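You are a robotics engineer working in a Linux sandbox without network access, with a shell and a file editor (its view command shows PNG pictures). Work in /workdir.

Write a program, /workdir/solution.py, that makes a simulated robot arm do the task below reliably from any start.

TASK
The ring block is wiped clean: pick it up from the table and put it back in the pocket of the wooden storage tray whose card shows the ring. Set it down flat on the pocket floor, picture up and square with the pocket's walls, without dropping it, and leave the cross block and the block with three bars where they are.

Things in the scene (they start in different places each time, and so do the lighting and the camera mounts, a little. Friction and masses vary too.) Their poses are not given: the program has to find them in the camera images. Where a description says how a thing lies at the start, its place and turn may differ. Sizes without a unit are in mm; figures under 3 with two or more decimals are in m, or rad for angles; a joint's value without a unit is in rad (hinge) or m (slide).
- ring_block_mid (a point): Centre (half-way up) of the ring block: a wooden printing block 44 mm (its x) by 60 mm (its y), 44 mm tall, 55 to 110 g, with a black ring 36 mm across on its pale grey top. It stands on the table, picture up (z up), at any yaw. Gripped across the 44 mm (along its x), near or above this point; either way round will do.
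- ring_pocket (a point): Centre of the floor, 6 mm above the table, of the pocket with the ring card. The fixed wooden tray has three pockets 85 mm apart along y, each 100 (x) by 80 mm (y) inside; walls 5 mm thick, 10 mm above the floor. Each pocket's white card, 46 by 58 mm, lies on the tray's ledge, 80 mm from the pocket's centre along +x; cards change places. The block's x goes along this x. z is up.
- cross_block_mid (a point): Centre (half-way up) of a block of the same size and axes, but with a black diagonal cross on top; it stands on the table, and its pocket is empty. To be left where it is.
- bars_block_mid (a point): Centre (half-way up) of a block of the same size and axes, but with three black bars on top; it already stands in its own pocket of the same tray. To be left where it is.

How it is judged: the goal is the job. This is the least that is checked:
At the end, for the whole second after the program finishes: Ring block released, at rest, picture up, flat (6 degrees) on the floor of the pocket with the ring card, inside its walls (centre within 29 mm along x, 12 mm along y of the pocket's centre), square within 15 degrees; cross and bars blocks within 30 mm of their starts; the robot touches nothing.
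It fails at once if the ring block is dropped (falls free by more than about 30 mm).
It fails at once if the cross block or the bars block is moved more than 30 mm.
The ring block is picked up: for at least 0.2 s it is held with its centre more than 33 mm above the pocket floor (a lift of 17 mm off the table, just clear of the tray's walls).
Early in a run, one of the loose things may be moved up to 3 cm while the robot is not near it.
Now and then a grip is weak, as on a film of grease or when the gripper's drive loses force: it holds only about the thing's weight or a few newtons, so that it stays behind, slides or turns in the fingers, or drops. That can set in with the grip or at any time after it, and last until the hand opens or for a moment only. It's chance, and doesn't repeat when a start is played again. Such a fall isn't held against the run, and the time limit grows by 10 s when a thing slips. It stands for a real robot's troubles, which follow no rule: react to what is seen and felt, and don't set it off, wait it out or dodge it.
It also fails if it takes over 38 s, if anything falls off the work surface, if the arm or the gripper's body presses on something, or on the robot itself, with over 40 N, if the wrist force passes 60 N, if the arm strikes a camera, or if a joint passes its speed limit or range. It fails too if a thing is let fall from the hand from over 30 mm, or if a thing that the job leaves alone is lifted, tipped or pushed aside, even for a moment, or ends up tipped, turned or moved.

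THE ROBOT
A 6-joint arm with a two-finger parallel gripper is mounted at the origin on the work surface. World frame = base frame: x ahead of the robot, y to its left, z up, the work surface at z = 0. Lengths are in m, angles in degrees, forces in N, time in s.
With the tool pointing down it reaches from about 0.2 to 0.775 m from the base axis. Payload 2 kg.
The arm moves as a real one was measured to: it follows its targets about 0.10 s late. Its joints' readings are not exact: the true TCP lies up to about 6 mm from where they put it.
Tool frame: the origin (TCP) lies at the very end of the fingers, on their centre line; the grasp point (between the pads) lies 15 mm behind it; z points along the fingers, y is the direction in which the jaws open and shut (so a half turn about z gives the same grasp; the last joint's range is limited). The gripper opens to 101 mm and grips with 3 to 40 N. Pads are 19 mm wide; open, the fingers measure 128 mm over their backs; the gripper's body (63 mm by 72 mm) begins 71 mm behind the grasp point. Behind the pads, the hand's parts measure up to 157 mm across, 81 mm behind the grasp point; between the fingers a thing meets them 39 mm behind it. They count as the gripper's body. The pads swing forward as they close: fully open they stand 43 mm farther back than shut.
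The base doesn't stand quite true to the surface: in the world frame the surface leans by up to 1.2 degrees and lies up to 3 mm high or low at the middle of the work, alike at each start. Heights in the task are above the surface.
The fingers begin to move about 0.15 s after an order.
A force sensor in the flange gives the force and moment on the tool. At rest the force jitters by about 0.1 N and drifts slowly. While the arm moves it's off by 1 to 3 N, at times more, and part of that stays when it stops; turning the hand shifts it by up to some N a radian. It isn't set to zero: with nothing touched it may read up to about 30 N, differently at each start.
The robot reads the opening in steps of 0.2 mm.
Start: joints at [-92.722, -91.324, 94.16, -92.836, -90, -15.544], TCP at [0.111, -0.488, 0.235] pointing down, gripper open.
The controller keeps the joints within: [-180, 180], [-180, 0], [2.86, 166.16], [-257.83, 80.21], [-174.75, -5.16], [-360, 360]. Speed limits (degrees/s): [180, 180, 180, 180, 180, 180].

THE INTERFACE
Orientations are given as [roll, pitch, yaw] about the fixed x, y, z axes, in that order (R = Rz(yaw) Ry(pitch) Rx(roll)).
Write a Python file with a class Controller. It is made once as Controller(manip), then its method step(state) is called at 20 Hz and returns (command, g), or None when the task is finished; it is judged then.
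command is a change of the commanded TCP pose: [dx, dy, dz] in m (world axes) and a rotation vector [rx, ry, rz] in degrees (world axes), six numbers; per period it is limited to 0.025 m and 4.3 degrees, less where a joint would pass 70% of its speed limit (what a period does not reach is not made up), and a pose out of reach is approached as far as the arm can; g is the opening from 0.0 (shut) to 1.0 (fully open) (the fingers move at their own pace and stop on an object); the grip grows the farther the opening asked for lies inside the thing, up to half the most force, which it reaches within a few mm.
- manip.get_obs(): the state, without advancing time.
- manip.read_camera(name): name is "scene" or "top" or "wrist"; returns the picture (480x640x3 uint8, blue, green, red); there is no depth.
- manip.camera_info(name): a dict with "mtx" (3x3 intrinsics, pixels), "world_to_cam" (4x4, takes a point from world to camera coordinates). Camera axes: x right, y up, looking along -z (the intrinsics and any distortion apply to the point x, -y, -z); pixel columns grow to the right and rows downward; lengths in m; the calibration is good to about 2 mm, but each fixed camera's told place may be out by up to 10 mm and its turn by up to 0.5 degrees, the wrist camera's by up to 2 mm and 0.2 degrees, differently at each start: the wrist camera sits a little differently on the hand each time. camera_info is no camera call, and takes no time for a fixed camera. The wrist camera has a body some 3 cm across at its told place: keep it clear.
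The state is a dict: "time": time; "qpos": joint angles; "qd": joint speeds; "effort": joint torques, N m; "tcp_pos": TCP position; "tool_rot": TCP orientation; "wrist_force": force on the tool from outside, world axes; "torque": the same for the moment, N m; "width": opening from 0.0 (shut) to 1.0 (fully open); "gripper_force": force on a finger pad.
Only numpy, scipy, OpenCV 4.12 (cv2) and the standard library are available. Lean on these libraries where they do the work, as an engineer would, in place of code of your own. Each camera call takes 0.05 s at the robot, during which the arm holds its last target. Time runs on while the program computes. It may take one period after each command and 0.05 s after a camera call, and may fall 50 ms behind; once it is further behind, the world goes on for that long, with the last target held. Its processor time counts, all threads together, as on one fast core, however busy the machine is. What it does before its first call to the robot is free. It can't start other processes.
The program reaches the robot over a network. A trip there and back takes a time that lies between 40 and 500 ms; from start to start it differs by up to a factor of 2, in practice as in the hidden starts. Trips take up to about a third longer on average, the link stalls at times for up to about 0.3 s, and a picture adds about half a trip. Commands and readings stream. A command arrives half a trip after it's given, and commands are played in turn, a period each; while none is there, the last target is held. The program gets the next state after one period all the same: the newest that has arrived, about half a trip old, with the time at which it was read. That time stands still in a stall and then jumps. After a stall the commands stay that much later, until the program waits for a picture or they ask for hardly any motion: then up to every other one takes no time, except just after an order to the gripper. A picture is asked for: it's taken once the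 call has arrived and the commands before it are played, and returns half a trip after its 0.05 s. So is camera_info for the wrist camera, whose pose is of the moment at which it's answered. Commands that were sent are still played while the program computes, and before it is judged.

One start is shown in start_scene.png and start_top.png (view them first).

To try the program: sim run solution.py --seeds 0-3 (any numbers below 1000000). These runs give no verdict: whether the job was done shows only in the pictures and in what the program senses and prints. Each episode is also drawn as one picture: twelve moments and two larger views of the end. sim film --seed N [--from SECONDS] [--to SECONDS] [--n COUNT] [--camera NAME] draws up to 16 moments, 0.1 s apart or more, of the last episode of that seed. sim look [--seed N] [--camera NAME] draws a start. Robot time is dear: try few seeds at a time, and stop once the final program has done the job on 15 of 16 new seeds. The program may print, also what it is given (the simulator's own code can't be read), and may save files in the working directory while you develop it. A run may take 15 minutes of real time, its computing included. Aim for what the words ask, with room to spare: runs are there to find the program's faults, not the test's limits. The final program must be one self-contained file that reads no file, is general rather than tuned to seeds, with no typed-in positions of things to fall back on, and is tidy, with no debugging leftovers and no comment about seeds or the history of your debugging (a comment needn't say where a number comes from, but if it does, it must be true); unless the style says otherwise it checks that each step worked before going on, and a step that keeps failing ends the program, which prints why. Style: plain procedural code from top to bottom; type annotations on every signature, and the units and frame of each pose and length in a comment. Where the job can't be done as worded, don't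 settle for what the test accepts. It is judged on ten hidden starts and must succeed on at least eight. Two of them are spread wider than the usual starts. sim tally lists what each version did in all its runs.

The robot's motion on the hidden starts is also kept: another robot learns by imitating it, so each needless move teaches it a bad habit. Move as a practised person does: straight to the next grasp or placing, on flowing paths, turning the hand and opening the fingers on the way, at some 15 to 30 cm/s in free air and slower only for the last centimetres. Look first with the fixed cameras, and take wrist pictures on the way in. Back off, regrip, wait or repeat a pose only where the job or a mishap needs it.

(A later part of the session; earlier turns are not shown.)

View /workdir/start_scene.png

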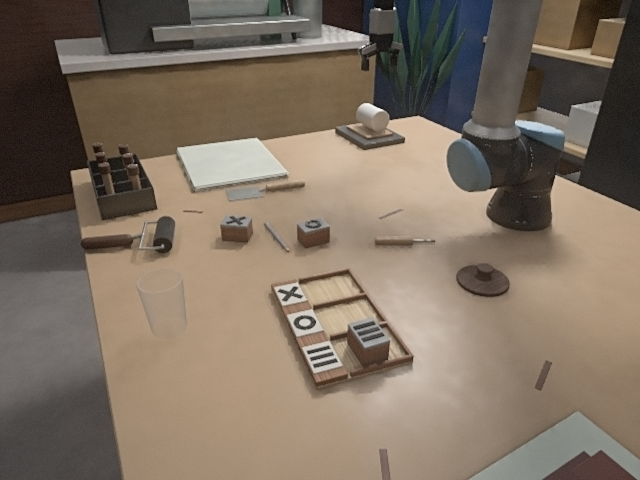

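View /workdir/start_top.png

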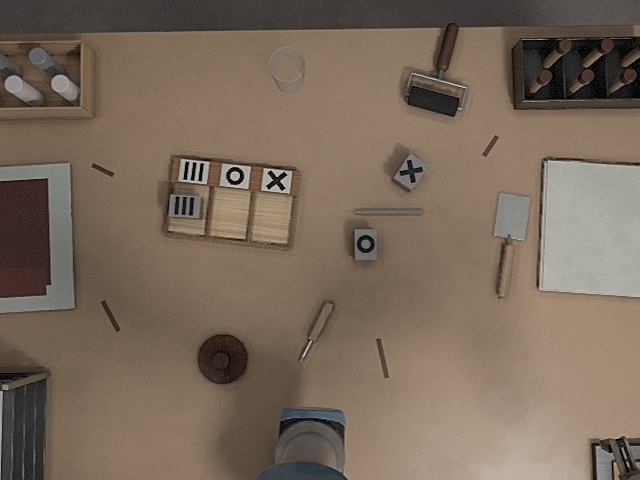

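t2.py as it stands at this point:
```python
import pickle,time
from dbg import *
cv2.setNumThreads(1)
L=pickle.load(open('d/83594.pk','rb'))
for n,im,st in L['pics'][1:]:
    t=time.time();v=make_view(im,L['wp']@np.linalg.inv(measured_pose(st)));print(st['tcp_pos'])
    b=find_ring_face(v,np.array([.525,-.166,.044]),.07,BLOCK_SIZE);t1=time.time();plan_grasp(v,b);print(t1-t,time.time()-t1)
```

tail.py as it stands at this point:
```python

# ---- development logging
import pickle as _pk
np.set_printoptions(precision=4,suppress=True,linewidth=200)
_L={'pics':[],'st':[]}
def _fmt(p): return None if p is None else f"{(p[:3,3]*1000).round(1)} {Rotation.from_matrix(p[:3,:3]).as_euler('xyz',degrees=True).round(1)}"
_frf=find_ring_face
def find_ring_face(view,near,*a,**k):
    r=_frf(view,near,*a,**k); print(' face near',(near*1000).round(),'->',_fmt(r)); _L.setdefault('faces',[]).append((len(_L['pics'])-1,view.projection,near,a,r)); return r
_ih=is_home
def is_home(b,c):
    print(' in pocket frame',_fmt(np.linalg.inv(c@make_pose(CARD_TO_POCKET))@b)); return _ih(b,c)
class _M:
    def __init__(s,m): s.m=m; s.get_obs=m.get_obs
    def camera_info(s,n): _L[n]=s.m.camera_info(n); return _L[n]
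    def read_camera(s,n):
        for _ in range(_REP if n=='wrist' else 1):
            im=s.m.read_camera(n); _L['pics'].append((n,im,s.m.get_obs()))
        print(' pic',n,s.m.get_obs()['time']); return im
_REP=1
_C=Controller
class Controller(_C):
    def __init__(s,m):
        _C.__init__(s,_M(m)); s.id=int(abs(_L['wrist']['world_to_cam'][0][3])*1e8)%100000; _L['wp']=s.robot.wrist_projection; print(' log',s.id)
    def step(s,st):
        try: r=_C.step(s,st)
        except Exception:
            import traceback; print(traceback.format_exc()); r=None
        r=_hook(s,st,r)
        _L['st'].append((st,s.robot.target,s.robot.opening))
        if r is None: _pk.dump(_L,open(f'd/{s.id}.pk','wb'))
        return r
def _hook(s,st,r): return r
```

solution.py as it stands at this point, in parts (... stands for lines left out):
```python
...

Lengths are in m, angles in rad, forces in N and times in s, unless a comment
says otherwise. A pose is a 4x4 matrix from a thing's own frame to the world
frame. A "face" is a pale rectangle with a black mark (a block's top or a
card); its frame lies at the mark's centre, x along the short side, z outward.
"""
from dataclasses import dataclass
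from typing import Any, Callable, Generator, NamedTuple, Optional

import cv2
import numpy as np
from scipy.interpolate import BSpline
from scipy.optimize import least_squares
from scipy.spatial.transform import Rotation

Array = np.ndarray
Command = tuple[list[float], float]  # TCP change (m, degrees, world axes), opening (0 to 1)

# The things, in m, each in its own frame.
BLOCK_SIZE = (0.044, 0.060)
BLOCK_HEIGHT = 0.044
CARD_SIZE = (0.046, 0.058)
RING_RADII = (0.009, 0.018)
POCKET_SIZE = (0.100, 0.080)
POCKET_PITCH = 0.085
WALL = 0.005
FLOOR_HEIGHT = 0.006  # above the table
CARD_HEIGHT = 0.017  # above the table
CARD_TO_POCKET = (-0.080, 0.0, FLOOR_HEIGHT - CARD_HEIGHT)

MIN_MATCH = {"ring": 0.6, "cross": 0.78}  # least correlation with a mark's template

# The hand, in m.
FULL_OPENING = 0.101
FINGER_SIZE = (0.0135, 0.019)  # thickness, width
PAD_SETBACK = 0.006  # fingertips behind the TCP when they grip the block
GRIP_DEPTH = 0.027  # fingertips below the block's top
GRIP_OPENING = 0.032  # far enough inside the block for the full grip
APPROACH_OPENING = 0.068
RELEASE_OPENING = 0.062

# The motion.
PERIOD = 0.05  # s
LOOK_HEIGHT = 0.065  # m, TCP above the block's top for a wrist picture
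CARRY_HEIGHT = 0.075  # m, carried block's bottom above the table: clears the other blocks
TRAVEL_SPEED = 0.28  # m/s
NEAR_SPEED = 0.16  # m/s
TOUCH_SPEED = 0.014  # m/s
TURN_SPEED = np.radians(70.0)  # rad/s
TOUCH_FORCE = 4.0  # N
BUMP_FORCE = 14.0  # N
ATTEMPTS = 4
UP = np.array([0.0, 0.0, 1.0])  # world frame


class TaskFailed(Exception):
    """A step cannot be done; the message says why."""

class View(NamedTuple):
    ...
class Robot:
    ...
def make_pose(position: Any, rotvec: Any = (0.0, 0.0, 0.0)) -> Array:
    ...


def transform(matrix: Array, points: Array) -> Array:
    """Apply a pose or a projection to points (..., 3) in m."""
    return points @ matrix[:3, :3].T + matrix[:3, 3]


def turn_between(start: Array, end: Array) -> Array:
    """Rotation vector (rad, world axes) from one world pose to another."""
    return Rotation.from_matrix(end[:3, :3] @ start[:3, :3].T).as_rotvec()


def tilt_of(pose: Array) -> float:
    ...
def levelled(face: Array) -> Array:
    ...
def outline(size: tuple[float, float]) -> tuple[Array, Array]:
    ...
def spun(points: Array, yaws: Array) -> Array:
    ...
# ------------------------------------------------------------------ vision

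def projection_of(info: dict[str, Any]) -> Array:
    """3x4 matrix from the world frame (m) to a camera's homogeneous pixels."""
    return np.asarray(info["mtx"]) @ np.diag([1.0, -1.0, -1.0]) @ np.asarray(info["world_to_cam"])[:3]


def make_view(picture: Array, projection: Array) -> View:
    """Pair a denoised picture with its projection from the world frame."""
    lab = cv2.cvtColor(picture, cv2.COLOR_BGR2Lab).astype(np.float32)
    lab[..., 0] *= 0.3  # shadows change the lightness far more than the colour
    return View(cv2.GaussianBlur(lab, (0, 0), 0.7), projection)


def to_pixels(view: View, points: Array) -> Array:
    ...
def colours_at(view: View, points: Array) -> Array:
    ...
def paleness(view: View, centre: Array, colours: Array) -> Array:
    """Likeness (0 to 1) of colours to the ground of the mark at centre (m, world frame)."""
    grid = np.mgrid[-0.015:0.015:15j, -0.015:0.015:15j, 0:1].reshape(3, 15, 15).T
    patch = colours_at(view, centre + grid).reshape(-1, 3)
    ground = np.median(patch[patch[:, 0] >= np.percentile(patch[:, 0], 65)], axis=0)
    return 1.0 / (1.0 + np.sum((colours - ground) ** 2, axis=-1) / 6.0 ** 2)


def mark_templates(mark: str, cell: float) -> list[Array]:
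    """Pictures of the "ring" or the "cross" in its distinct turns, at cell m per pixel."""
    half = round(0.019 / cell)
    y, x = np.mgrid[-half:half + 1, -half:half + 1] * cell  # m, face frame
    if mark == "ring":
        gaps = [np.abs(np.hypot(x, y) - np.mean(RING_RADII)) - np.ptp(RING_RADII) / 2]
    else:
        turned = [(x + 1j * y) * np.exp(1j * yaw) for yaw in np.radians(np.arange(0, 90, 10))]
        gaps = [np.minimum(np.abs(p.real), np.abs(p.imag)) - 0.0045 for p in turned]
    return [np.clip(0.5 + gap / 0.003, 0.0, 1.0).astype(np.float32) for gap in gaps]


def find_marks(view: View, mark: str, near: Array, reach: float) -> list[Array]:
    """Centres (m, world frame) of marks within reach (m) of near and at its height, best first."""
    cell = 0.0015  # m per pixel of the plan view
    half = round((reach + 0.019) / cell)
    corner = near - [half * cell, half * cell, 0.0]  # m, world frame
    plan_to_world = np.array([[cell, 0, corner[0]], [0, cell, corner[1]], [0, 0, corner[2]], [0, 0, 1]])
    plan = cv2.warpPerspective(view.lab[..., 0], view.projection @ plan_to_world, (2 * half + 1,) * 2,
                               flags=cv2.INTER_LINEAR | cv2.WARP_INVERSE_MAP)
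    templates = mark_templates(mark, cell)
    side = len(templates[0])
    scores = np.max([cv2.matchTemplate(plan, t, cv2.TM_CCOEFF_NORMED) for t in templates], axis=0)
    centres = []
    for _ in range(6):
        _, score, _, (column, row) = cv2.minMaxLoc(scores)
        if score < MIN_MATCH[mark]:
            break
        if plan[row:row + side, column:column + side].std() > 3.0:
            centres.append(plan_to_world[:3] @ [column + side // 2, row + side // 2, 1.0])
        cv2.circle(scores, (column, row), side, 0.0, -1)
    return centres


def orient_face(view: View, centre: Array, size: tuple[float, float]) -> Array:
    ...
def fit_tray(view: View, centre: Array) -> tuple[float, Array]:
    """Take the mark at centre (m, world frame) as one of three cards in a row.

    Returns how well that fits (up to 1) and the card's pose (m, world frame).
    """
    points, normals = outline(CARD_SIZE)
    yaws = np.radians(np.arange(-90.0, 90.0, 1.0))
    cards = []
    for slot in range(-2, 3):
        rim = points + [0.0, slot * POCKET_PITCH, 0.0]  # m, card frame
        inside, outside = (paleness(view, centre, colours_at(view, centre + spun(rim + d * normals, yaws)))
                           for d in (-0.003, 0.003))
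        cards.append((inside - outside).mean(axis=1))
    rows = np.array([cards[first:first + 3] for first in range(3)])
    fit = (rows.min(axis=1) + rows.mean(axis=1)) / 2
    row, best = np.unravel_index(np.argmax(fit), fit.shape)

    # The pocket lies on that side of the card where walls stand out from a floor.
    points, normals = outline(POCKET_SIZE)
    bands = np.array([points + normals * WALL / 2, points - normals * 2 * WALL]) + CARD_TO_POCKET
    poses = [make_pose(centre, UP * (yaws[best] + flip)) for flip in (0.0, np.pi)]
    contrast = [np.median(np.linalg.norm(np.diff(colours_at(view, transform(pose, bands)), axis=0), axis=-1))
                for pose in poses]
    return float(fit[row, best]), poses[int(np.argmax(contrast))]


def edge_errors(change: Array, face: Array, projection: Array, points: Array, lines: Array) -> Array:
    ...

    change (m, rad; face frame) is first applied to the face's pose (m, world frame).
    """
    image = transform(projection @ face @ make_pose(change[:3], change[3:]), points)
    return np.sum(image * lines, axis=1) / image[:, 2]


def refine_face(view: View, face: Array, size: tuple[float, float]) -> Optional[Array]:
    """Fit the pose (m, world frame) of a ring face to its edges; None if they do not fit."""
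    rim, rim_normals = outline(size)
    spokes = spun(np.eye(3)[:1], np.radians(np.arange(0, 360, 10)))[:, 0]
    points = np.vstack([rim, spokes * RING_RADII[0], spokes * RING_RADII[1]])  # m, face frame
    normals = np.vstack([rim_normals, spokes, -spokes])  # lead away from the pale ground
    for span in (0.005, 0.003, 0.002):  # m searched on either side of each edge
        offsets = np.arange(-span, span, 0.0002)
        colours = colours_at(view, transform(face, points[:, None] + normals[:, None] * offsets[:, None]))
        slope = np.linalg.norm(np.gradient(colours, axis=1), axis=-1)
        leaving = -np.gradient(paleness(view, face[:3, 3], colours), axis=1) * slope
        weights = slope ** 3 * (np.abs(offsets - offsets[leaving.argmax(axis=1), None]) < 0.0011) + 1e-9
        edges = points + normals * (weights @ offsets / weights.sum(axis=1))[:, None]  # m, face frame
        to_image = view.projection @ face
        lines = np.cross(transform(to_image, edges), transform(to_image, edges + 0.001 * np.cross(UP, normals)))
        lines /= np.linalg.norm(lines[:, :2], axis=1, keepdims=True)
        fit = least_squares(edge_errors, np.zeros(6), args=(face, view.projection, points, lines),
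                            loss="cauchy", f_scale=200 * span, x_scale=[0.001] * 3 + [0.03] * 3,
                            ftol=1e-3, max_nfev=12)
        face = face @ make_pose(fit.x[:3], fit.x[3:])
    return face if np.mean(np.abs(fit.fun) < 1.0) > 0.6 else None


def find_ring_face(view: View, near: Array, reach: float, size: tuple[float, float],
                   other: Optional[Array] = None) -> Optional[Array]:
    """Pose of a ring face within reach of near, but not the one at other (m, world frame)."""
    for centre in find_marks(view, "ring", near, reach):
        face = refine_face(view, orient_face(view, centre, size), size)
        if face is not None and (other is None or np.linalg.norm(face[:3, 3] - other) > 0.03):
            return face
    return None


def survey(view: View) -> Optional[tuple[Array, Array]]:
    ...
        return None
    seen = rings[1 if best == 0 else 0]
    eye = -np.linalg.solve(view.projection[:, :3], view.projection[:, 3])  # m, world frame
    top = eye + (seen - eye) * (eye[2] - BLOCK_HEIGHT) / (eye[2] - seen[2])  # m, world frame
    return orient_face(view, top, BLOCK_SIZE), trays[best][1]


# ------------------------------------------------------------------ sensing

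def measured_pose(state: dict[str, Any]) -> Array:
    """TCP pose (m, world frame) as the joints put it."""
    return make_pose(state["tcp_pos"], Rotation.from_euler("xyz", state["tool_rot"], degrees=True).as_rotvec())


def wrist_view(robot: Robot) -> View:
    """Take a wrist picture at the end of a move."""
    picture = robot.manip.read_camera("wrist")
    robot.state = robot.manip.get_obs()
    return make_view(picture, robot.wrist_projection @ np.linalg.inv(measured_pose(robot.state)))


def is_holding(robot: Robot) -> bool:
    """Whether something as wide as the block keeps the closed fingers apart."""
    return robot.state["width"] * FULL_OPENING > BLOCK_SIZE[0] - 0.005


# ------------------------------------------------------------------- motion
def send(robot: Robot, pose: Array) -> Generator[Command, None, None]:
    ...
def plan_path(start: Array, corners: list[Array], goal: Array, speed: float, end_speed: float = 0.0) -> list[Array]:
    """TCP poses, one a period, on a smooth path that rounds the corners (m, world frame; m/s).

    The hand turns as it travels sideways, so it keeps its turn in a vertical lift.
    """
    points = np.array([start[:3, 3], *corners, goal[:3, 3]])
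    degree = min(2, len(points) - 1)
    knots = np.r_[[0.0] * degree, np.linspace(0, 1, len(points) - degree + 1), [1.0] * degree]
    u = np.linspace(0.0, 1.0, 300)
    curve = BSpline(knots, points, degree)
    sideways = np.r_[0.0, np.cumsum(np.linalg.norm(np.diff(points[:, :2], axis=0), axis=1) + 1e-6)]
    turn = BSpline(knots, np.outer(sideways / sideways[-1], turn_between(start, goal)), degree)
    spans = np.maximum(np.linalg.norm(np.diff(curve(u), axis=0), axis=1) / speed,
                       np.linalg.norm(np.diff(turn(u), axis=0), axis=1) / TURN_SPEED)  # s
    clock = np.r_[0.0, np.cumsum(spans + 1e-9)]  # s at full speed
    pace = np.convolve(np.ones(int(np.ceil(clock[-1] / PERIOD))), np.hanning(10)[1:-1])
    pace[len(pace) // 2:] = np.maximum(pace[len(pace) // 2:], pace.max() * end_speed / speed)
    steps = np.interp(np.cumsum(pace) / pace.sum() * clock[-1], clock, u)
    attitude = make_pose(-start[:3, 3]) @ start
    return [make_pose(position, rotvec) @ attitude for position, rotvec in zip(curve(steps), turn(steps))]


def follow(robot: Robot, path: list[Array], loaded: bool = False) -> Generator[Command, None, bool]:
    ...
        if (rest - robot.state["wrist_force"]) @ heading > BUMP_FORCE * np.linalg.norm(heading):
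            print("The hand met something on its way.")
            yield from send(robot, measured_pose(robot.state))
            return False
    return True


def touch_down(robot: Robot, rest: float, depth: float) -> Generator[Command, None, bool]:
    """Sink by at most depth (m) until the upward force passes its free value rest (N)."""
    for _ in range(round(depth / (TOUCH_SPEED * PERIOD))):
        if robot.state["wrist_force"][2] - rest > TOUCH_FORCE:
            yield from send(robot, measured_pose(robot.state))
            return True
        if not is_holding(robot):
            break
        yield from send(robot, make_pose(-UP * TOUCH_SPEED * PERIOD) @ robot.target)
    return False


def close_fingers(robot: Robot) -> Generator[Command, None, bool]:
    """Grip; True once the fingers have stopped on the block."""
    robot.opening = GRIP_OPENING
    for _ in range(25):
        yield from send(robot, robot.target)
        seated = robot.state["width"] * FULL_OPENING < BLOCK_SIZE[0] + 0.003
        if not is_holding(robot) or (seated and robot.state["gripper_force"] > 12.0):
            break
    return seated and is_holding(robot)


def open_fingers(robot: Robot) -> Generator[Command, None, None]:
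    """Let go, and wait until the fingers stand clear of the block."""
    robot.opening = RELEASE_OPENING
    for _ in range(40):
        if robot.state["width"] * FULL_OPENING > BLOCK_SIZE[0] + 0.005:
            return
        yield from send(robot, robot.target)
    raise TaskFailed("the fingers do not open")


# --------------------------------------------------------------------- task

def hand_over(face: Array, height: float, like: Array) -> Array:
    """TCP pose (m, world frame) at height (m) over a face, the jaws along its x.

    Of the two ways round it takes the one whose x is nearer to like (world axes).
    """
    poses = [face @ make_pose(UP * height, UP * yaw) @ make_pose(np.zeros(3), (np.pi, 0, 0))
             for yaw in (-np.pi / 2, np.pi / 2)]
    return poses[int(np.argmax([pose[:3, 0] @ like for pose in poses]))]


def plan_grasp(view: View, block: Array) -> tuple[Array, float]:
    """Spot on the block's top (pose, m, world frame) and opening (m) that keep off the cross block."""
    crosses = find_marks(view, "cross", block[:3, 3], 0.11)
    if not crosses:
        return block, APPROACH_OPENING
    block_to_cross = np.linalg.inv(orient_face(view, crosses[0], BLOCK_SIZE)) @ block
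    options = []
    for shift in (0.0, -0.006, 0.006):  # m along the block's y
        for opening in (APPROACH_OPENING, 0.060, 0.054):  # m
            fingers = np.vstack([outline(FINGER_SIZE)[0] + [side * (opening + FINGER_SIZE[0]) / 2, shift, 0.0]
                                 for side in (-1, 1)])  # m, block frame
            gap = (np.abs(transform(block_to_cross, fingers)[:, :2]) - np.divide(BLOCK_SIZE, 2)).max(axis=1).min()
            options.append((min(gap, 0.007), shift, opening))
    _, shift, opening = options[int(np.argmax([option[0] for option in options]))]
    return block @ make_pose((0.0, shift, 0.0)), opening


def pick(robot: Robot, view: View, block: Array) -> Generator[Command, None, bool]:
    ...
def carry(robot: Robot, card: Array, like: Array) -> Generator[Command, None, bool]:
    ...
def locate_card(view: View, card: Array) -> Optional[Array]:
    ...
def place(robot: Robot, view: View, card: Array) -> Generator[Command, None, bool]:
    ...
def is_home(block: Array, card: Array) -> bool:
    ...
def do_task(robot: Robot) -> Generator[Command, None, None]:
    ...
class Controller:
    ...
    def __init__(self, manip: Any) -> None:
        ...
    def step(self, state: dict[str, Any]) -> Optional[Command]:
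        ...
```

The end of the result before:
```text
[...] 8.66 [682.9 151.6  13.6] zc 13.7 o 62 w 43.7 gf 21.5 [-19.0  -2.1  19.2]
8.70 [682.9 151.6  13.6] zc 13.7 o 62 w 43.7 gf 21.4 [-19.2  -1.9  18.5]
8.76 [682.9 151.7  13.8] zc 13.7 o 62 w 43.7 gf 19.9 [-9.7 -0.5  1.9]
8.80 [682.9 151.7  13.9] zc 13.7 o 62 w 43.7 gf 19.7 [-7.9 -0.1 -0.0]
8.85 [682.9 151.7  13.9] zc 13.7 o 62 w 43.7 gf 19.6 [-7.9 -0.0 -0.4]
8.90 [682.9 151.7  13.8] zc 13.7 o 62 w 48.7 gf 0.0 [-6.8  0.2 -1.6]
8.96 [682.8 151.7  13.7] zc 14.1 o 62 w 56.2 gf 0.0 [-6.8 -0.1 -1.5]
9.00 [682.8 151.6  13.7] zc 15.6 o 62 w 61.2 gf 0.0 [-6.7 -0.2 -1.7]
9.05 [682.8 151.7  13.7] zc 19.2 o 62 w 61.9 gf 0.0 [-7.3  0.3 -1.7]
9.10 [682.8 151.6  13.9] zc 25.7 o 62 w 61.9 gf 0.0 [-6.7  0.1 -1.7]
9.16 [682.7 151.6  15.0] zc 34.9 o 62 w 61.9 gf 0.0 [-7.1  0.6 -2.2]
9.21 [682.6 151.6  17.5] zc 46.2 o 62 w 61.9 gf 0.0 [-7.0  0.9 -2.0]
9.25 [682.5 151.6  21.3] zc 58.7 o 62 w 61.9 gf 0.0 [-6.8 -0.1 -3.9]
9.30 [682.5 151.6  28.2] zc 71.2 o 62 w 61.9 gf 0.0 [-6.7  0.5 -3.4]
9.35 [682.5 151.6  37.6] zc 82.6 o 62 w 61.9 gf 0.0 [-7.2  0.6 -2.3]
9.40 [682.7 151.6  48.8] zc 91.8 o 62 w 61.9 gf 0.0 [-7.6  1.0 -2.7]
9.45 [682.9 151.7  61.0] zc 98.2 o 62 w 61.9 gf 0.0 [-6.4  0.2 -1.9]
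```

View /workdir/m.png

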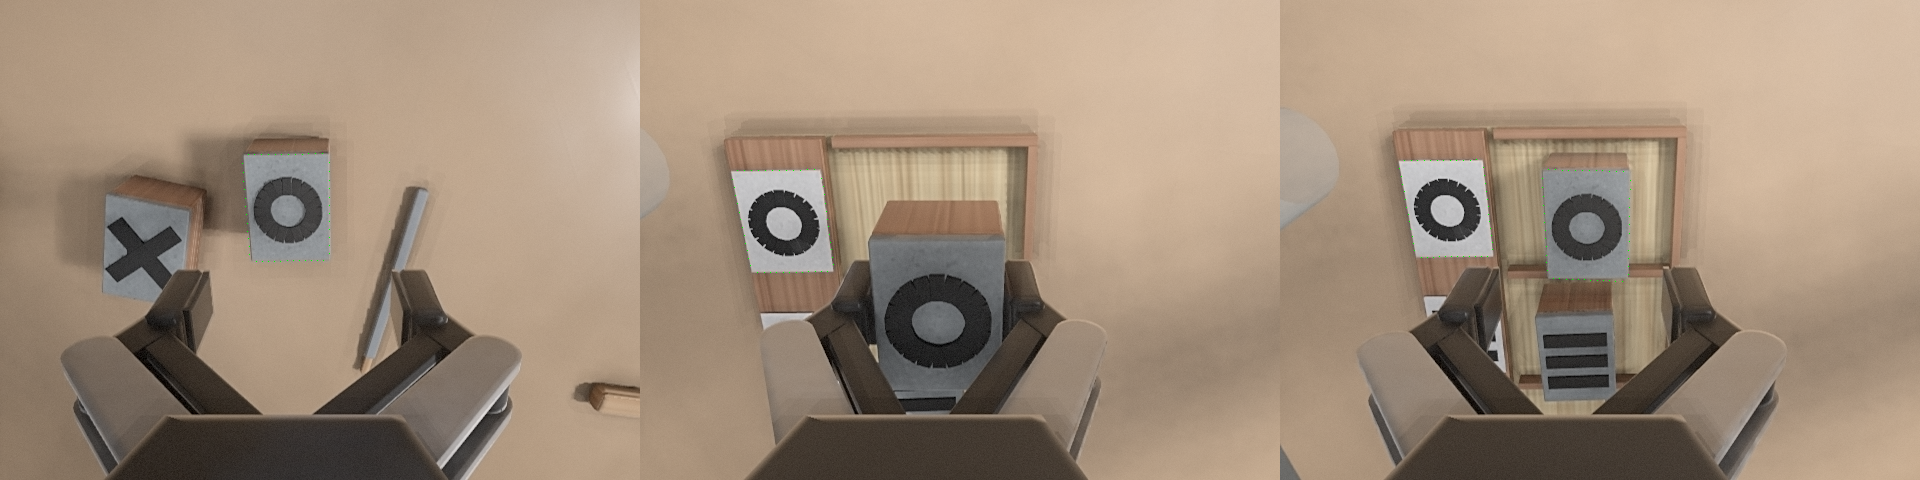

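```bash
cd /workdir; cat > t3.py <<'E'
import pickle,time
from dbg import *
from dbg import _fmt,_frf
def free(view,face,size):
    rim,rn=outline(size);sp=spun(np.eye(3)[:1], np.radians(np.arange(0, 360, 10)))[:, 0]
    par=np.array([.009,.018,0.]);normals=np.vstack([rn,sp,-sp])
    mk=lambda p:np.vstack([rim,sp*p[0]+UP*p[2],sp*p[1]+UP*p[2]])
    for span in (.003,.002,.002):
        points=mk(par)
        offsets = np.arange(-span, span, 0.0002)
        colours = colours_at(view, transform(face, points[:, None] + normals[:, None] * offsets[:, None]))
        slope = np.linalg.norm(np.gradient(colours, axis=1), axis=-1)
        leaving = -np.gradient(paleness(view, face[:3, 3], colours), axis=1) * slope
        weights = slope ** 3 * (np.abs(offsets - offsets[leaving.argmax(axis=1), None]) < 0.0011) + 1e-9
        edges = points + normals * (weights @ offsets / weights.sum(axis=1))[:, None]
        to_image = view.projection @ face
        lines = np.cross(transform(to_image, edges), transform(to_image, edges + 0.001 * np.cross(UP, normals)))
        lines /= np.linalg.norm(lines[:, :2], axis=1, keepdims=True)
        f=least_squares(lambda x:edge_errors(x[:6],face,view.projection,mk(x[6:]),lines),np.r_[np.zeros(6),par],loss='cauchy',f_scale=.5,x_scale='jac')
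        face=face@make_pose(f.x[:3],f.x[3:6]);par=f.x[6:]
    print('   free',_fmt(face),par*1000,np.median(abs(f.fun)).round(2),np.mean(abs(f.fun)<1).round(2))
L=pickle.load(open('d/83594.pk','rb'))
for n,im,st in L['pics'][1:]:
    v=make_view(im,L['wp']@np.linalg.inv(measured_pose(st)));free(v,find_ring_face(v,np.array([.525,-.166,.044]),.07,BLOCK_SIZE),BLOCK_SIZE)
L=pickle.load(open('d/83565.pk','rb'))
for j,P,near,a,r in L['faces']:
  for k in (j-1,j):
    n,im,st=L['pics'][k];v=make_view(im,L['wp']@np.linalg.inv(measured_pose(st)));free(v,find_ring_face(v,near,*a),a[1])
for k in (3,4):
    n,im,st=L['pics'][k];v=make_view(im,L['wp']@np.linalg.inv(measured_pose(st)));free(v,find_ring_face(v,st['tcp_pos']+UP*.033,.03,BLOCK_SIZE),BLOCK_SIZE)
E
python3 t3.py
```

```text
 face near [ 525. -166.   44.] -> [ 541.8 -178.4   42.8] [  1.5   2.7 -39.7]
   free [ 542.4 -178.    39.4] [  0.7  -0.7 -40.1] [ 8.9077 18.4524  2.0917] 0.13 1.0
 face near [ 525. -166.   44.] -> [ 540.  -179.7   46. ] [ -0.2   4.2 -40. ]
   free [ 540.9 -179.1   41.6] [  0.5  -1.1 -40.1] [ 8.8932 18.3936  2.1727] 0.16 1.0
 face near [ 525. -166.   44.] -> [ 540.3 -179.4   44.7] [  2.3   3.9 -39.5]
   free [ 540.9 -179.    41.1] [  0.8  -0.8 -40. ] [ 8.916  18.4197  2.1762] 0.15 1.0
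 face near [ 583. -234.   44.] -> [ 594.7 -238.9   42.4] [0.7 7.1 2.9]
   free [ 595.  -237.6   36.5] [1.  1.1 2.8] [ 8.8887 18.497   2.724 ] 0.16 0.97
 face near [ 583. -234.   44.] -> [ 593.5 -239.6   43. ] [-1.9 -0.9  2.6]
   free [ 593.6 -238.3   37.8] [1.2 1.4 3. ] [ 8.8491 18.5319  2.5299] 0.18 0.97
 face near [754. 138.  17.] -> [762.1 139.8  20.4] [-0.8 -0.2 -9.7]
   free [762.7 140.1  19.2] [-0.3 -0.3 -9.6] [ 9.4331 18.7212  0.7852] 0.12 1.0
 face near [754. 138.  17.] -> [761.7 137.8  20.4] [-0.5 -0.5 -9.5]
   free [762.3 138.2  19.1] [-0.  -0.6 -9.4] [ 9.4328 18.7001  0.9284] 0.12 1.0
 face near [683. 152.  53.] -> [682.9 151.5  49.6] [ 0.9  5.8 -9.7]
   free [683.1 152.1  45.8] [ 2.   0.  -9.7] [ 8.8583 18.2163  3.2116] 0.14 1.0
 face near [683. 152.  53.] -> [683.2 151.9  46.8] [ 0.9  5.8 -9.7]
   free [683.2 152.   43.8] [ 2.3  0.  -9.7] [ 8.8188 18.1476  3.6454] 0.16 1.0
 face near [762. 138.  20.] -> [761.6 137.7  22.3] [-0.8 -0.2 -9.5]
   free [762.2 138.   21. ] [-0.3 -0.2 -9.4] [ 9.4712 18.7269  0.7476] 0.1 1.0
 face near [762. 138.  20.] -> [761.6 137.5  20.7] [-0.9 -0.1 -9.6]
   free [762.2 137.9  19.4] [-0.6 -0.2 -9.5] [ 9.4687 18.717   0.8886] 0.1 1.0
 face near [675. 151. 119.] -> None
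Traceback (most recent call last):
  File "/workdir/t3.py", line 30, in <module>
    n,im,st=L['pics'][k];v=make_view(im,L['wp']@np.linalg.inv(measured_pose(st)));free(v,find_ring_face(v,st['tcp_pos']+UP*.033,.03,BLOCK_SIZE),BLOCK_SIZE)
                                                                                  ~~~~^^^^^^^^^^^^^^^^^^^^^^^^^^^^^^^^^^^^^^^^^^^^^^^^^^^^^^^^^^^^^^^^^^^^^
  File "/workdir/t3.py", line 11, in free
    colours = colours_at(view, transform(face, points[:, None] + normals[:, None] * offsets[:, None]))
                               ~~~~~~~~~^^^^^^^^^^^^^^^^^^^^^^^^^^^^^^^^^^^^^^^^^^^^^^^^^^^^^^^^^^^^^
  File "/workdir/dbg.py", line 91, in transform
    return points @ matrix[:3, :3].T + matrix[:3, 3]
                    ~~~~~~^^^^^^^^
TypeError: 'NoneType' object is not subscriptable
```

```bash
cd /workdir; python3 - <<'E'
s=open('t3.py').read()
s=s[:s.index("L=pickle")]+'''
L=pickle.load(open('d/83565.pk','rb'))
for k in (3,4):
    n,im,st=L['pics'][k];v=make_view(im,L['wp']@np.linalg.inv(measured_pose(st)))
    c=find_marks(v,'ring',st['tcp_pos']+UP*.033,.03);print(c,st['tcp_pos'],_fmt(orient_face(v,c[0],BLOCK_SIZE)))
    free(v,make_pose(c[0],UP*np.radians(-10)),BLOCK_SIZE)
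cv2.imwrite('m.png',np.hstack([cv2.resize(im[185:425,180:420],(720,720),interpolation=cv2.INTER_CUBIC),cv2.resize(L['pics'][6][1][120:300,100:370],(1080,720),interpolation=cv2.INTER_CUBIC)]))
'''
open('t4.py','w').write(s)
E
python3 t4.py
```

View /workdir/m.png

```text
[array([0.6754, 0.153 , 0.1188])] [0.6754 0.1515 0.0858] [675.4 153.  118.8] [ 0.  0. -6.]
   free [675.1 151.  118.5] [ 2.  -0.5 -9.6] [ 8.4568 17.9733  3.6647] 0.32 0.82
[array([0.6756, 0.1534, 0.1188])] [0.6756 0.1519 0.0858] [675.6 153.4 118.8] [ 0.  0. -6.]
   free [675.6 152.7 119.6] [  3.6  -0.3 -10.3] [ 8.526  18.1293  0.2637] 0.58 0.73
```

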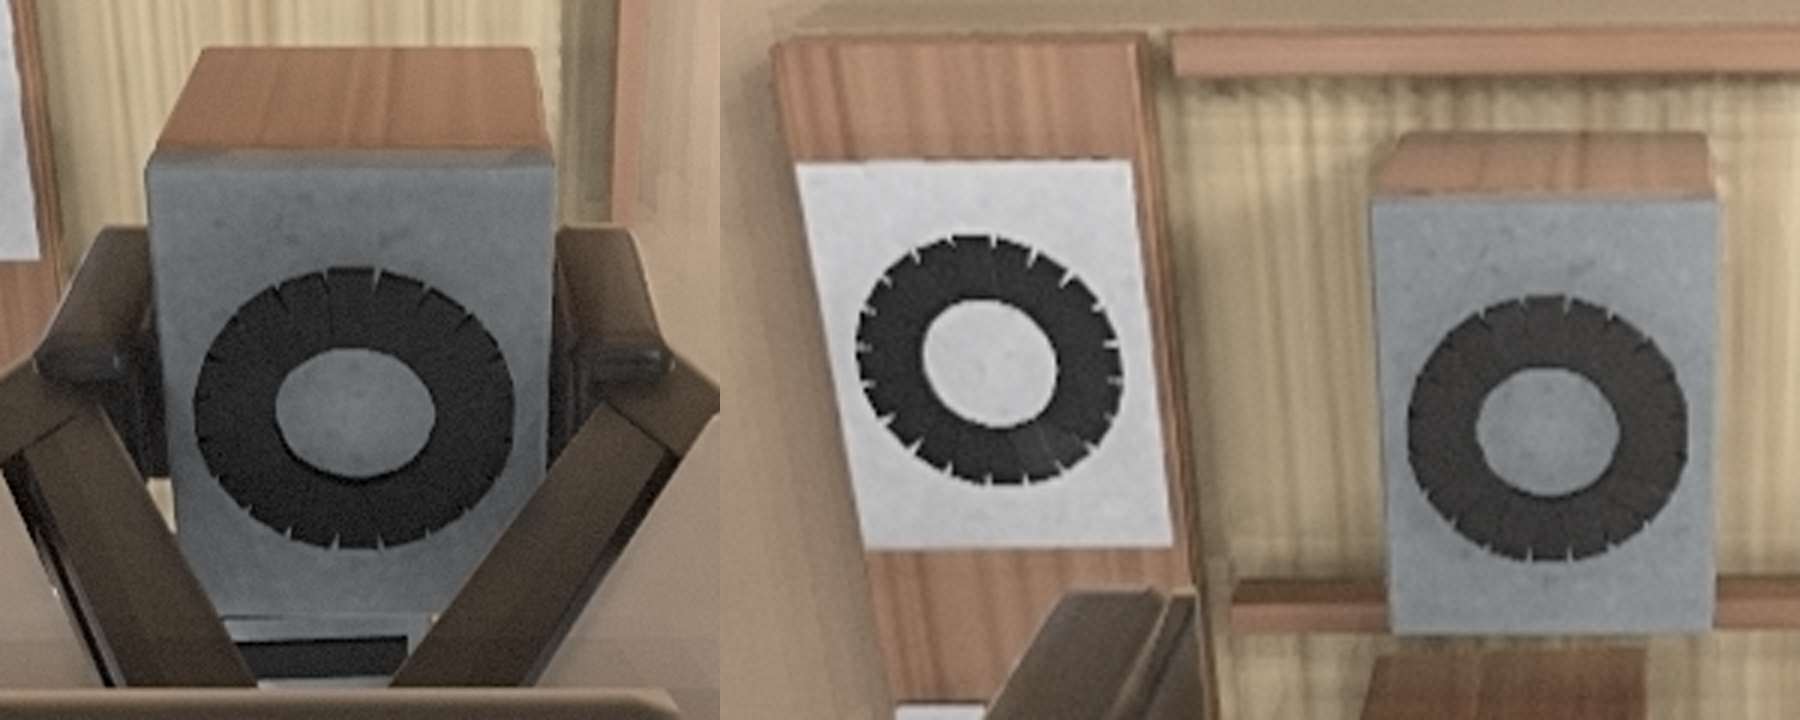

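```bash
cd /workdir; python3 - <<'E'
s=open('t3.py').read()
s=s.replace("par=np.array([.009,.018,0.])","Pm=view.projection@face;eye=-np.linalg.solve(Pm[:,:3],Pm[:,3]);vis=(np.sum((eye-rim)*rn,1)>0)[:,None];par=np.array([.009,.018,0.004*(size==BLOCK_SIZE)])").replace("np.vstack([rim,sp*p[0]+UP*p[2],sp*p[1]+UP*p[2]])","np.vstack([rim-vis*UP*p[2],sp*p[0],sp*p[1]])")
s=s.replace("find_ring_face(v,st['tcp_pos']+UP*.033,.03,BLOCK_SIZE)","make_pose(st['tcp_pos']+UP*.033,UP*np.radians(-10))").replace("find_ring_face","_frf")
open('t4.py','w').write(s)
E
python3 t4.py
```

```text
   free [ 543.5 -177.3   38.1] [ -1.3  -0.6 -40.3] [ 9.0941 18.8258  4.4518] 0.12 0.99
   free [ 541.9 -178.4   40.3] [ -1.6  -0.7 -40.1] [ 9.0837 18.7899  4.5546] 0.21 1.0
   free [ 542.1 -178.2   39.4] [ -1.1  -0.3 -40. ] [ 9.1146 18.8364  4.8311] 0.15 1.0
   free [ 595.4 -236.1   34.4] [-1.1  1.9  2.6] [ 9.1575 18.9792  6.038 ] 0.19 0.95
   free [ 593.9 -236.8   35.8] [-0.8  0.4  2.9] [ 9.0956 18.9661  5.5613] 0.23 0.92
   free [764.4 141.2  16.2] [-0.1  0.  -9.5] [ 9.5885 19.0292  2.3304] 0.11 1.0
   free [764.1 139.3  16.1] [ 0.3 -0.1 -9.3] [ 9.5898 19.0206  2.5116] 0.12 1.0
   free [683.3 153.1  45.8] [-1.8  0.7 -9.9] [ 9.089  18.6539  5.5134] 0.22 0.98
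   free [683.5 153.2  43.8] [-1.8  1.  -9.9] [ 9.072  18.6629  6.448 ] 0.18 0.99
   free [763.6 138.9  18.4] [-0.   0.1 -9.3] [ 9.5941 18.9771  2.1668] 0.11 1.0
   free [763.8 139.   16.2] [-0.3  0.  -9.4] [ 9.6145 19.0136  2.5315] 0.1 1.0
   free [675.8 153.8 117.3] [ -2.   -0.4 -10.1] [ 8.9427 18.957   7.596 ] 0.42 0.77
   free [675.7 153.2 119.1] [  2.9  -0.4 -10.1] [ 8.6231 18.2947  5.8489] 0.41 0.75
```

```bash
cd /workdir; python3 - <<'E'
s=open('solution.py').read()
def rep(a,b):
    global s
    assert s.count(a)==1,(a,s.count(a)); s=s.replace(a,b)
def between(a,b,new):
    global s
    i=s.index(a);j=s.index(b,i);s=s[:i]+new+s[j:]
rep("Any, Callable, Generator","Any, Generator")
between("# The things, in m","POCKET_SIZE",'''
class Face(NamedTuple):
    size: tuple[float, float]  # m, along the face's x and y
    thickness: float  # m, of the pale plate
    radii: tuple[float, float]  # m, inner and outer edge of the ring


# The things, in m, each in its own frame.
BLOCK_SIZE = (0.044, 0.060)
BLOCK_HEIGHT = 0.044
BLOCK_FACE = Face((0.043, 0.059), 0.004, (0.0088, 0.0182))
CARD_FACE = Face((0.046, 0.058), 0.002, (0.0096, 0.0190))
''')
rep('{"ring": 0.6, "cross": 0.78}','{"ring": 0.6, "cross": 0.75, "bars": 0.7}')
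rep("TOUCH_SPEED = 0.014","TOUCH_SPEED = 0.013")
between("def mark_templates","def find_marks",'''def mark_templates(mark: str, cell: float) -> list[Array]:
    """Pictures of the "ring", "cross" or "bars" in their distinct turns, at cell m per pixel."""
    half = round(0.019 / cell)
    y, x = np.mgrid[-half:half + 1, -half:half + 1] * cell  # m from the mark's centre
    turned = [(x + 1j * y) * np.exp(1j * yaw) for yaw in np.radians(np.arange(0, 180, 10))]
    if mark == "ring":
        gaps = [np.abs(np.hypot(x, y) - np.mean(BLOCK_FACE.radii)) - np.ptp(BLOCK_FACE.radii) / 2]
    elif mark == "cross":
        gaps = [np.minimum(np.abs(p.real), np.abs(p.imag)) - 0.0045 for p in turned[:9]]
    else:
        gaps = [np.minimum(np.abs(p.real), np.abs(np.abs(p.real) - 0.014)) - 0.0035 for p in turned]
    return [np.clip(0.5 + gap / 0.003, 0.0, 1.0).astype(np.float32) for gap in gaps]


''')
rep("points, normals = outline(CARD_SIZE)","points, normals = outline(CARD_FACE.size)")
rep("def refine_face(view: View, face: Array, size: tuple[float, float])","def refine_face(view: View, face: Array, model: Face)")
rep("    rim, rim_normals = outline(size)\n","""    rim, rim_normals = outline(model.size)
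    eye = eye_of(view.projection @ face)  # m, face frame
    rim[np.sum((eye - rim) * rim_normals, axis=1) > 0, 2] -= model.thickness  # sides in view are pale too
""")
rep("spokes * RING_RADII[0], spokes * RING_RADII[1]","spokes * model.radii[0], spokes * model.radii[1]")
rep("np.abs(fit.fun) < 1.0) > 0.6","np.abs(fit.fun) < 1.2) > 0.68")
rep("def make_view(",'''def eye_of(projection: Array) -> Array:
    """A camera's position (m) in the frame that its projection starts from."""
    return -np.linalg.solve(projection[:, :3], projection[:, 3])


def make_view(''')
between("def find_ring_face","# ------------------------------------------------------------------ sensing",'''def locate_block(view: View, near: Array, reach: float, card: Array) -> Optional[Array]:
    """Pose of the ring block's top within reach of near, told from the card's pose (m, world frame)."""
    for centre in find_marks(view, "ring", near, reach):
        top = refine_face(view, orient_face(view, centre, BLOCK_FACE.size), BLOCK_FACE)
        if top is not None and np.linalg.norm(top[:3, 3] - card[:3, 3]) > 0.04:
            return top
    return None


def locate_card(view: View, card: Array) -> Optional[Array]:
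    """The ring card's pose (m, world frame), shifted to where a wrist view shows it."""
    for centre in find_marks(view, "ring", card[:3, 3], 0.045):
        seen = refine_face(view, moved_to(card, centre), CARD_FACE)
        if seen is not None and abs(seen[2, 3] - card[2, 3]) < 0.018:
            return moved_to(card, seen[:3, 3])
    return None


def locate_held_block(view: View, hand: Array) -> Optional[Array]:
    """Pose of the held block's top, which may have slid or turned, given the TCP's (m, world frame)."""
    for slide in (0.0, 0.008, 0.016):  # m along the fingers
        guess = hand @ make_pose(UP * (slide - GRIP_DEPTH), np.pi * np.sqrt([0.5, 0.5, 0.0]))
        for centre in find_marks(view, "ring", guess[:3, 3], 0.025):
            top = refine_face(view, moved_to(guess, centre), BLOCK_FACE)
            if top is not None:
                return top if tilt_of(top) > FLAT else moved_to(guess, top[:3, 3])
    return None


def survey(view: View) -> Optional[tuple[Array, Array]]:
    """Poses (m, world frame) of the ring block's top and of the ring card in a top view."""
    eye = eye_of(view.projection)  # m, world frame
    rings = find_marks(view, "ring", np.r_[eye[:2], CARD_HEIGHT], 0.6)
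    if len(rings) < 2:
        return None
    trays = [fit_tray(view, centre) for centre in rings[:3]]
    best = int(np.argmax([fit for fit, _ in trays]))
    if trays[best][0] < 0.2:
        return None
    seen = rings[1 if best == 0 else 0]
    top = eye + (seen - eye) * (eye[2] - BLOCK_HEIGHT) / (eye[2] - seen[2])  # m, world frame
    return orient_face(view, top, BLOCK_FACE.size), trays[best][1]


''')
rep("def turn_between(",'''def moved_to(pose: Array, position: Array) -> Array:
    """The pose with another position (m, same frame)."""
    return make_pose(position - pose[:3, 3]) @ pose


def turn_between(''')
rep("make_pose(-start[:3, 3]) @ start","moved_to(start, np.zeros(3))")
between("PAD_SETBACK =","GRIP_OPENING","GRIP_DEPTH = 0.033  # TCP below the block's top: the pads hold it just above its middle\n")
rep("ATTEMPTS = 4","FLAT = np.radians(6.0)  # rad, a block that leans less counts as flat\nATTEMPTS = 4")
between("def wrist_view","def is_holding","")
between("def touch_down","def open_fingers",'''def touch_down(robot: Robot, rest: float, depth: float) -> Generator[Command, None, bool]:
    """Sink by at most depth (m) until the upward force passes its free value rest (N)."""
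    for _ in range(round(depth / (TOUCH_SPEED * PERIOD))):
        if robot.state["wrist_force"][2] - rest > TOUCH_FORCE:
            yield from send(robot, measured_pose(robot.state))
            return True
        if not is_holding(robot):
            break
        yield from send(robot, make_pose(-UP * TOUCH_SPEED * PERIOD) @ robot.target)
    return False


def close_fingers(robot: Robot) -> Generator[Command, None, bool]:
    """Grip; True once the fingers press firmly on the block."""
    robot.opening = GRIP_OPENING
    moving_at = robot.state["time"]  # s, when the fingers were last seen short of the block
    for _ in range(40):
        yield from send(robot, robot.target)
        if not is_holding(robot):
            break
        if robot.state["width"] * FULL_OPENING > BLOCK_SIZE[0] + 0.002:
            moving_at = robot.state["time"]
        elif robot.state["gripper_force"] > FIRM_GRIP:
            return True
        elif robot.state["time"] - moving_at > 0.4:
            break
    print("The grip is not firm.")
    return False


''')
rep("TOUCH_FORCE =","FIRM_GRIP = 12.0  # N on a pad\nTOUCH_FORCE =")
rep("""    robot.opening = RELEASE_OPENING
""","""    robot.opening = opening
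""")
rep('''def open_fingers(robot: Robot) -> Generator[Command, None, None]:
    """Let go, and''','''def open_fingers(robot: Robot, opening: float) -> Generator[Command, None, None]:
    """Open to a width (m), and''')
rep("# --------------------------------------------------------------------- task",'''def wrist_view(robot: Robot) -> Generator[Command, None, View]:
    """Take a wrist picture as a move runs out."""
    yield from send(robot, robot.target)
    picture = robot.manip.read_camera("wrist")
    robot.state = robot.manip.get_obs()
    for _ in range(10):  # readings may be older than the picture
        if np.abs(robot.state["qd"]).max() < 2.0:
            break
        yield from send(robot, robot.target)
    hand = measured_pose(robot.state)  # m, world frame
    if np.linalg.norm(hand[:3, 3] - robot.target[:3, 3]) > 0.002 or np.linalg.norm(turn_between(hand, robot.target)) > 0.02:
        robot.target = hand  # the controller does not make up what it could not reach
    return make_view(picture, robot.wrist_projection @ np.linalg.inv(hand))


# --------------------------------------------------------------------- task''')
between("def plan_grasp","class Controller",'''def first_look(robot: Robot) -> tuple[Array, Array]:
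    """Rough poses (m, world frame) of the ring block's top and the ring card, from the top camera."""
    projection = projection_of(robot.manip.camera_info("top"))
    for _ in range(ATTEMPTS):
        found = survey(make_view(robot.manip.read_camera("top"), projection))
        if found is not None:
            return found
    raise TaskFailed("the top camera does not show both the ring block and the ring card")


def look_at_block(robot: Robot, block: Array, card: Array, like: Array) -> Generator[Command, None, tuple[View, Array]]:
    """Go above where the block is thought to be and measure its top's pose (m, world frame)."""
    for height, reach in ((LOOK_HEIGHT, 0.12), (0.18, 0.25)):  # m above the top, m round it
        goal = hand_over(levelled(block), height, like)
        here, there = robot.target[:3, 3], goal[:3, 3]  # m, world frame
        if here[2] > there[2] + 0.05:
            corner = 0.85 * there + 0.15 * here + UP * 0.05
        else:
            corner = np.r_[here[:2], there[2]]
        if not (yield from follow(robot, plan_path(robot.target, [corner], goal, TRAVEL_SPEED))):
            raise TaskFailed("the way to the block is not free")
        view = yield from wrist_view(robot)
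        seen = locate_block(view, block[:3, 3], reach, card)
        if seen is not None:
            return view, seen
    raise TaskFailed("the ring block is not to be seen picture up")


def plan_grasp(view: View, block: Array) -> tuple[Array, float]:
    """Spot on the block's top (pose, m, world frame) and opening (m) that keep off the other blocks."""
    others = [np.linalg.inv(orient_face(view, centre, BLOCK_FACE.size)) @ block  # block frame to theirs
              for mark in ("cross", "bars") for centre in find_marks(view, mark, block[:3, 3], 0.1)
              if np.linalg.norm(centre - block[:3, 3]) > BLOCK_SIZE[0]]
    options = []
    for shift in (0.0, -0.007, 0.007, -0.014, 0.014):  # m along the block's y
        for opening in (APPROACH_OPENING, 0.060, NARROW_OPENING):  # m
            fingers = np.vstack([outline(FINGER_SIZE)[0] + [side * (opening + FINGER_SIZE[0]) / 2, shift, 0.0]
                                 for side in (-1, 1)])  # m, block frame
            gaps = [(np.abs(transform(other, fingers)[:, :2]) - np.divide(BLOCK_SIZE, 2)).max(axis=1).min()
                    for other in others]  # m
            options.append((min(gaps + [FINGER_CLEARANCE]), shift, opening))
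    gap, shift, opening = options[int(np.argmax([option[0] for option in options]))]
    if gap < 0.0:
        raise TaskFailed("another block leaves no room for the fingers")
    return block @ make_pose((0.0, shift, 0.0)), opening


def pick(robot: Robot, view: View, block: Array) -> Generator[Command, None, bool]:
    """Go down over the block (pose of its top, m, world frame) and grip it."""
    spot, opening = plan_grasp(view, block if tilt_of(block) > FLAT else levelled(block))
    robot.opening = opening
    grasp = hand_over(spot, -GRIP_DEPTH, robot.target[:3, 0])
    corners = [transform(spot, UP * height) for height in (0.04, 0.0)]  # m, world frame
    if not (yield from follow(robot, plan_path(robot.target, corners, grasp, NEAR_SPEED))):
        return False
    for _ in range(2):
        if (yield from close_fingers(robot)):
            return True
        yield from open_fingers(robot, opening)
    return False


def carry(robot: Robot, card: Array, like: Array) -> Generator[Command, None, bool]:
    """Take the block in one arch to above the pocket of the card (pose, m, world frame)."""
    height = CARRY_HEIGHT - FLOOR_HEIGHT + BLOCK_HEIGHT - GRIP_DEPTH  # m, TCP above the floor
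    goal = hand_over(card @ make_pose(CARD_TO_POCKET), height, like)
    summit = np.r_[(robot.target[:3, 3] - 0.04 * robot.target[:3, 2])[:2], goal[2, 3] + 0.012]  # m, world frame
    across = goal[:3, 3] - summit  # m, world axes
    corners = [summit, summit + across * min(0.5, 0.08 / np.linalg.norm(across))]
    return (yield from follow(robot, plan_path(robot.target, corners, goal, TRAVEL_SPEED), loaded=True))


def look_at_pocket(robot: Robot, card: Array) -> Generator[Command, None, tuple[Array, Optional[Array]]]:
    """Poses (m, world frame) of the ring card and, if it can be made out, of the held block's top."""
    for _ in range(ATTEMPTS):
        view = yield from wrist_view(robot)
        seen = locate_card(view, card)
        if seen is not None:
            return seen, locate_held_block(view, robot.target)
        higher = make_pose(UP * 0.02 + robot.target[:3, 0] * -0.015) @ robot.target  # m, world frame
        yield from follow(robot, plan_path(robot.target, [], higher, NEAR_SPEED))
    raise TaskFailed("the wrist camera does not show the ring card")


def set_down(robot: Robot, held: Optional[Array], card: Array) -> Generator[Command, None, bool]:
    """Lower the held block into the card's pocket (poses in m, world frame); True on feeling the floor."""
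    home = card @ make_pose(CARD_TO_POCKET + UP * BLOCK_HEIGHT)  # m, world frame: the block's top when done
    like = robot.target[:3, 0]
    if held is None:
        margin = 0.02  # m covered by touch
        goal = hand_over(home, margin - GRIP_DEPTH, like)
    else:
        margin = 0.005
        goal = hand_over(home, margin, like) @ np.linalg.inv(hand_over(held, 0.0, like)) @ robot.target
    rest = robot.state["wrist_force"][2]  # N
    drop = robot.target[2, 3] - goal[2, 3]  # m
    corners = [goal[:3, 3] + UP * drop * share for share in (0.8, 0.4)]  # m, world frame
    path = plan_path(robot.target, corners, goal, NEAR_SPEED, TOUCH_SPEED)
    return (yield from follow(robot, path, loaded=True)) and (yield from touch_down(robot, rest, margin + 0.009))


def is_home(block: Array, card: Array) -> bool:
    """Whether the block stands flat and square in the card's pocket (poses in m, world frame)."""
    top = np.linalg.inv(card @ make_pose(CARD_TO_POCKET)) @ block  # m, pocket frame
    inside = np.all(np.abs(top[:3, 3] - UP * BLOCK_HEIGHT) < [0.026, 0.010, 0.008])
    return bool(inside and tilt_of(top) < FLAT and abs(top[1, 0]) < np.sin(np.radians(6.0)))


def do_task(robot: Robot) -> Generator[Command, None, None]:
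    """The whole job; after a mishap it starts over from where the block then lies."""
    block, card = first_look(robot)  # poses, m, world frame
    placing_x = hand_over(card, 0.0, robot.target[:3, 0])[:3, 0]  # tool x over the pocket, world axes
    robot.opening = APPROACH_OPENING
    view, block = yield from look_at_block(robot, block, card, placing_x + robot.target[:3, 0])
    for _ in range(ATTEMPTS):
        if (yield from pick(robot, view, block)):
            if (yield from carry(robot, card, placing_x)):
                card, held = yield from look_at_pocket(robot, card)
                if not (yield from set_down(robot, held, card)):
                    print("The pocket's floor was not felt.")
            hand = measured_pose(robot.state)  # m, world frame
            block = moved_to(levelled(hand) @ make_pose(np.zeros(3), UP * np.pi / 2),
                             np.r_[hand[:2, 3], FLOOR_HEIGHT + BLOCK_HEIGHT])
            yield from open_fingers(robot, RELEASE_OPENING)
        view, block = yield from look_at_block(robot, block, card, robot.target[:3, 0])
        seen = locate_card(view, card)
        card = card if seen is None else seen
        if is_home(block, card):
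            print("The ring block stands in its pocket.")
            return
    raise TaskFailed(f"the ring block is not in its pocket after {ATTEMPTS} tries")


''')
rep("RELEASE_OPENING = 0.062","NARROW_OPENING = 0.054  # for going in beside another block\nRELEASE_OPENING = 0.062\nFINGER_CLEARANCE = 0.006  # wanted between a finger and another block")
open('solution.py','w').write(s)
t=open('tail.py').read()
i=t.index('_frf=');j=t.index('_ih=')
t=t[:i]+'''_rf=refine_face
def refine_face(view,face,m):
    r=_rf(view,face,m); print('  ','block' if m is BLOCK_FACE else 'card ',_fmt(r)); _L.setdefault('faces',[]).append((len(_L['pics'])-1,view.projection,face,(0,m.size),r)); return r
_sv=survey
def survey(v):
    r=_sv(v); print(' top',r and (_fmt(r[0]),_fmt(r[1]))); return r
_pg=plan_grasp
def plan_grasp(v,b):
    r=_pg(v,b); print(' grasp shift',np.linalg.norm(r[0][:3,3]-b[:3,3]).round(3),r[1]); return r
_td=touch_down
def touch_down(robot,*a):
    z=robot.target[2,3]; r=yield from _td(robot,*a); print(' touch',r,round((z-robot.target[2,3])*1000,1)); return r
'''+t[j:]
t=t.replace("print(' pic',n,s.m.get_obs()['time']); ","")
open('tail.py','w').write(t)
E
cat solution.py tail.py > dbg.py
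cat > t5.py <<'E'
import pickle,time
from dbg import *
cv2.setNumThreads(1)
L=pickle.load(open('d/83565.pk','rb'))
b,c=survey(make_view(L['pics'][0][1],projection_of(L['top'])))
for k in range(1,7):
    t=time.time();n,im,st=L['pics'][k];h=measured_pose(st);v=make_view(im,L['wp']@np.linalg.inv(h))
    if k<3: plan_grasp(v,locate_block(v,b[:3,3],.12,c)); locate_card(v,c)
    elif k<5: c=locate_card(v,c);locate_held_block(v,h)
    else:
        bb=locate_block(v,np.r_[h[:2,3],.05],.12,c);is_home(bb,locate_card(v,c));print(find_marks(v,'bars',bb[:3,3],.1));plan_grasp(v,bb)
    print(time.time()-t)
E
python3 t5.py
```

```text
 top ('[ 582.7 -233.6   44. ] [0. 0. 2.]', '[754.4 138.2  17. ] [  0.   0. -10.]')
   block [ 594.7 -238.7   42.1] [-0.4  2.5  2.6]
 grasp shift 0.0 0.06
0.06923627853393555
   block [ 593.3 -239.6   44. ] [-2.3 -0.3  2.7]
 grasp shift 0.0 0.06
0.06650543212890625
   card  [764.2 141.   16.7] [-0.2  0.2 -9.5]
   block [675.1 151.2 121.2] [  2.2   0.  169.8]
0.045128822326660156
   card  [763.9 139.1  16.7] [ 0.1 -0.  -9.2]
   block [675.3 151.9 121.1] [ -1.4   0.2 169.9]
0.0489344596862793
   block [682.8 150.9  51.6] [-2.3  0.3 -9.8]
   card  [763.5 138.8  18.6] [-0.1  0.1 -9.4]
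 in pocket frame [-1.6 -2.1 44. ] [-2.3  0.3  0.2]
[]
 grasp shift 0.0 0.068
0.08287978172302246
   block [682.8 150.8  50.1] [-2.5  0.8 -9.6]
   card  [763.5 138.8  16.9] [-0.4  0.1 -9.4]
 in pocket frame [-1.6 -2.1 44.1] [-2.5  0.8  0.4]
[]
 grasp shift 0.0 0.068
0.07853817939758301
```

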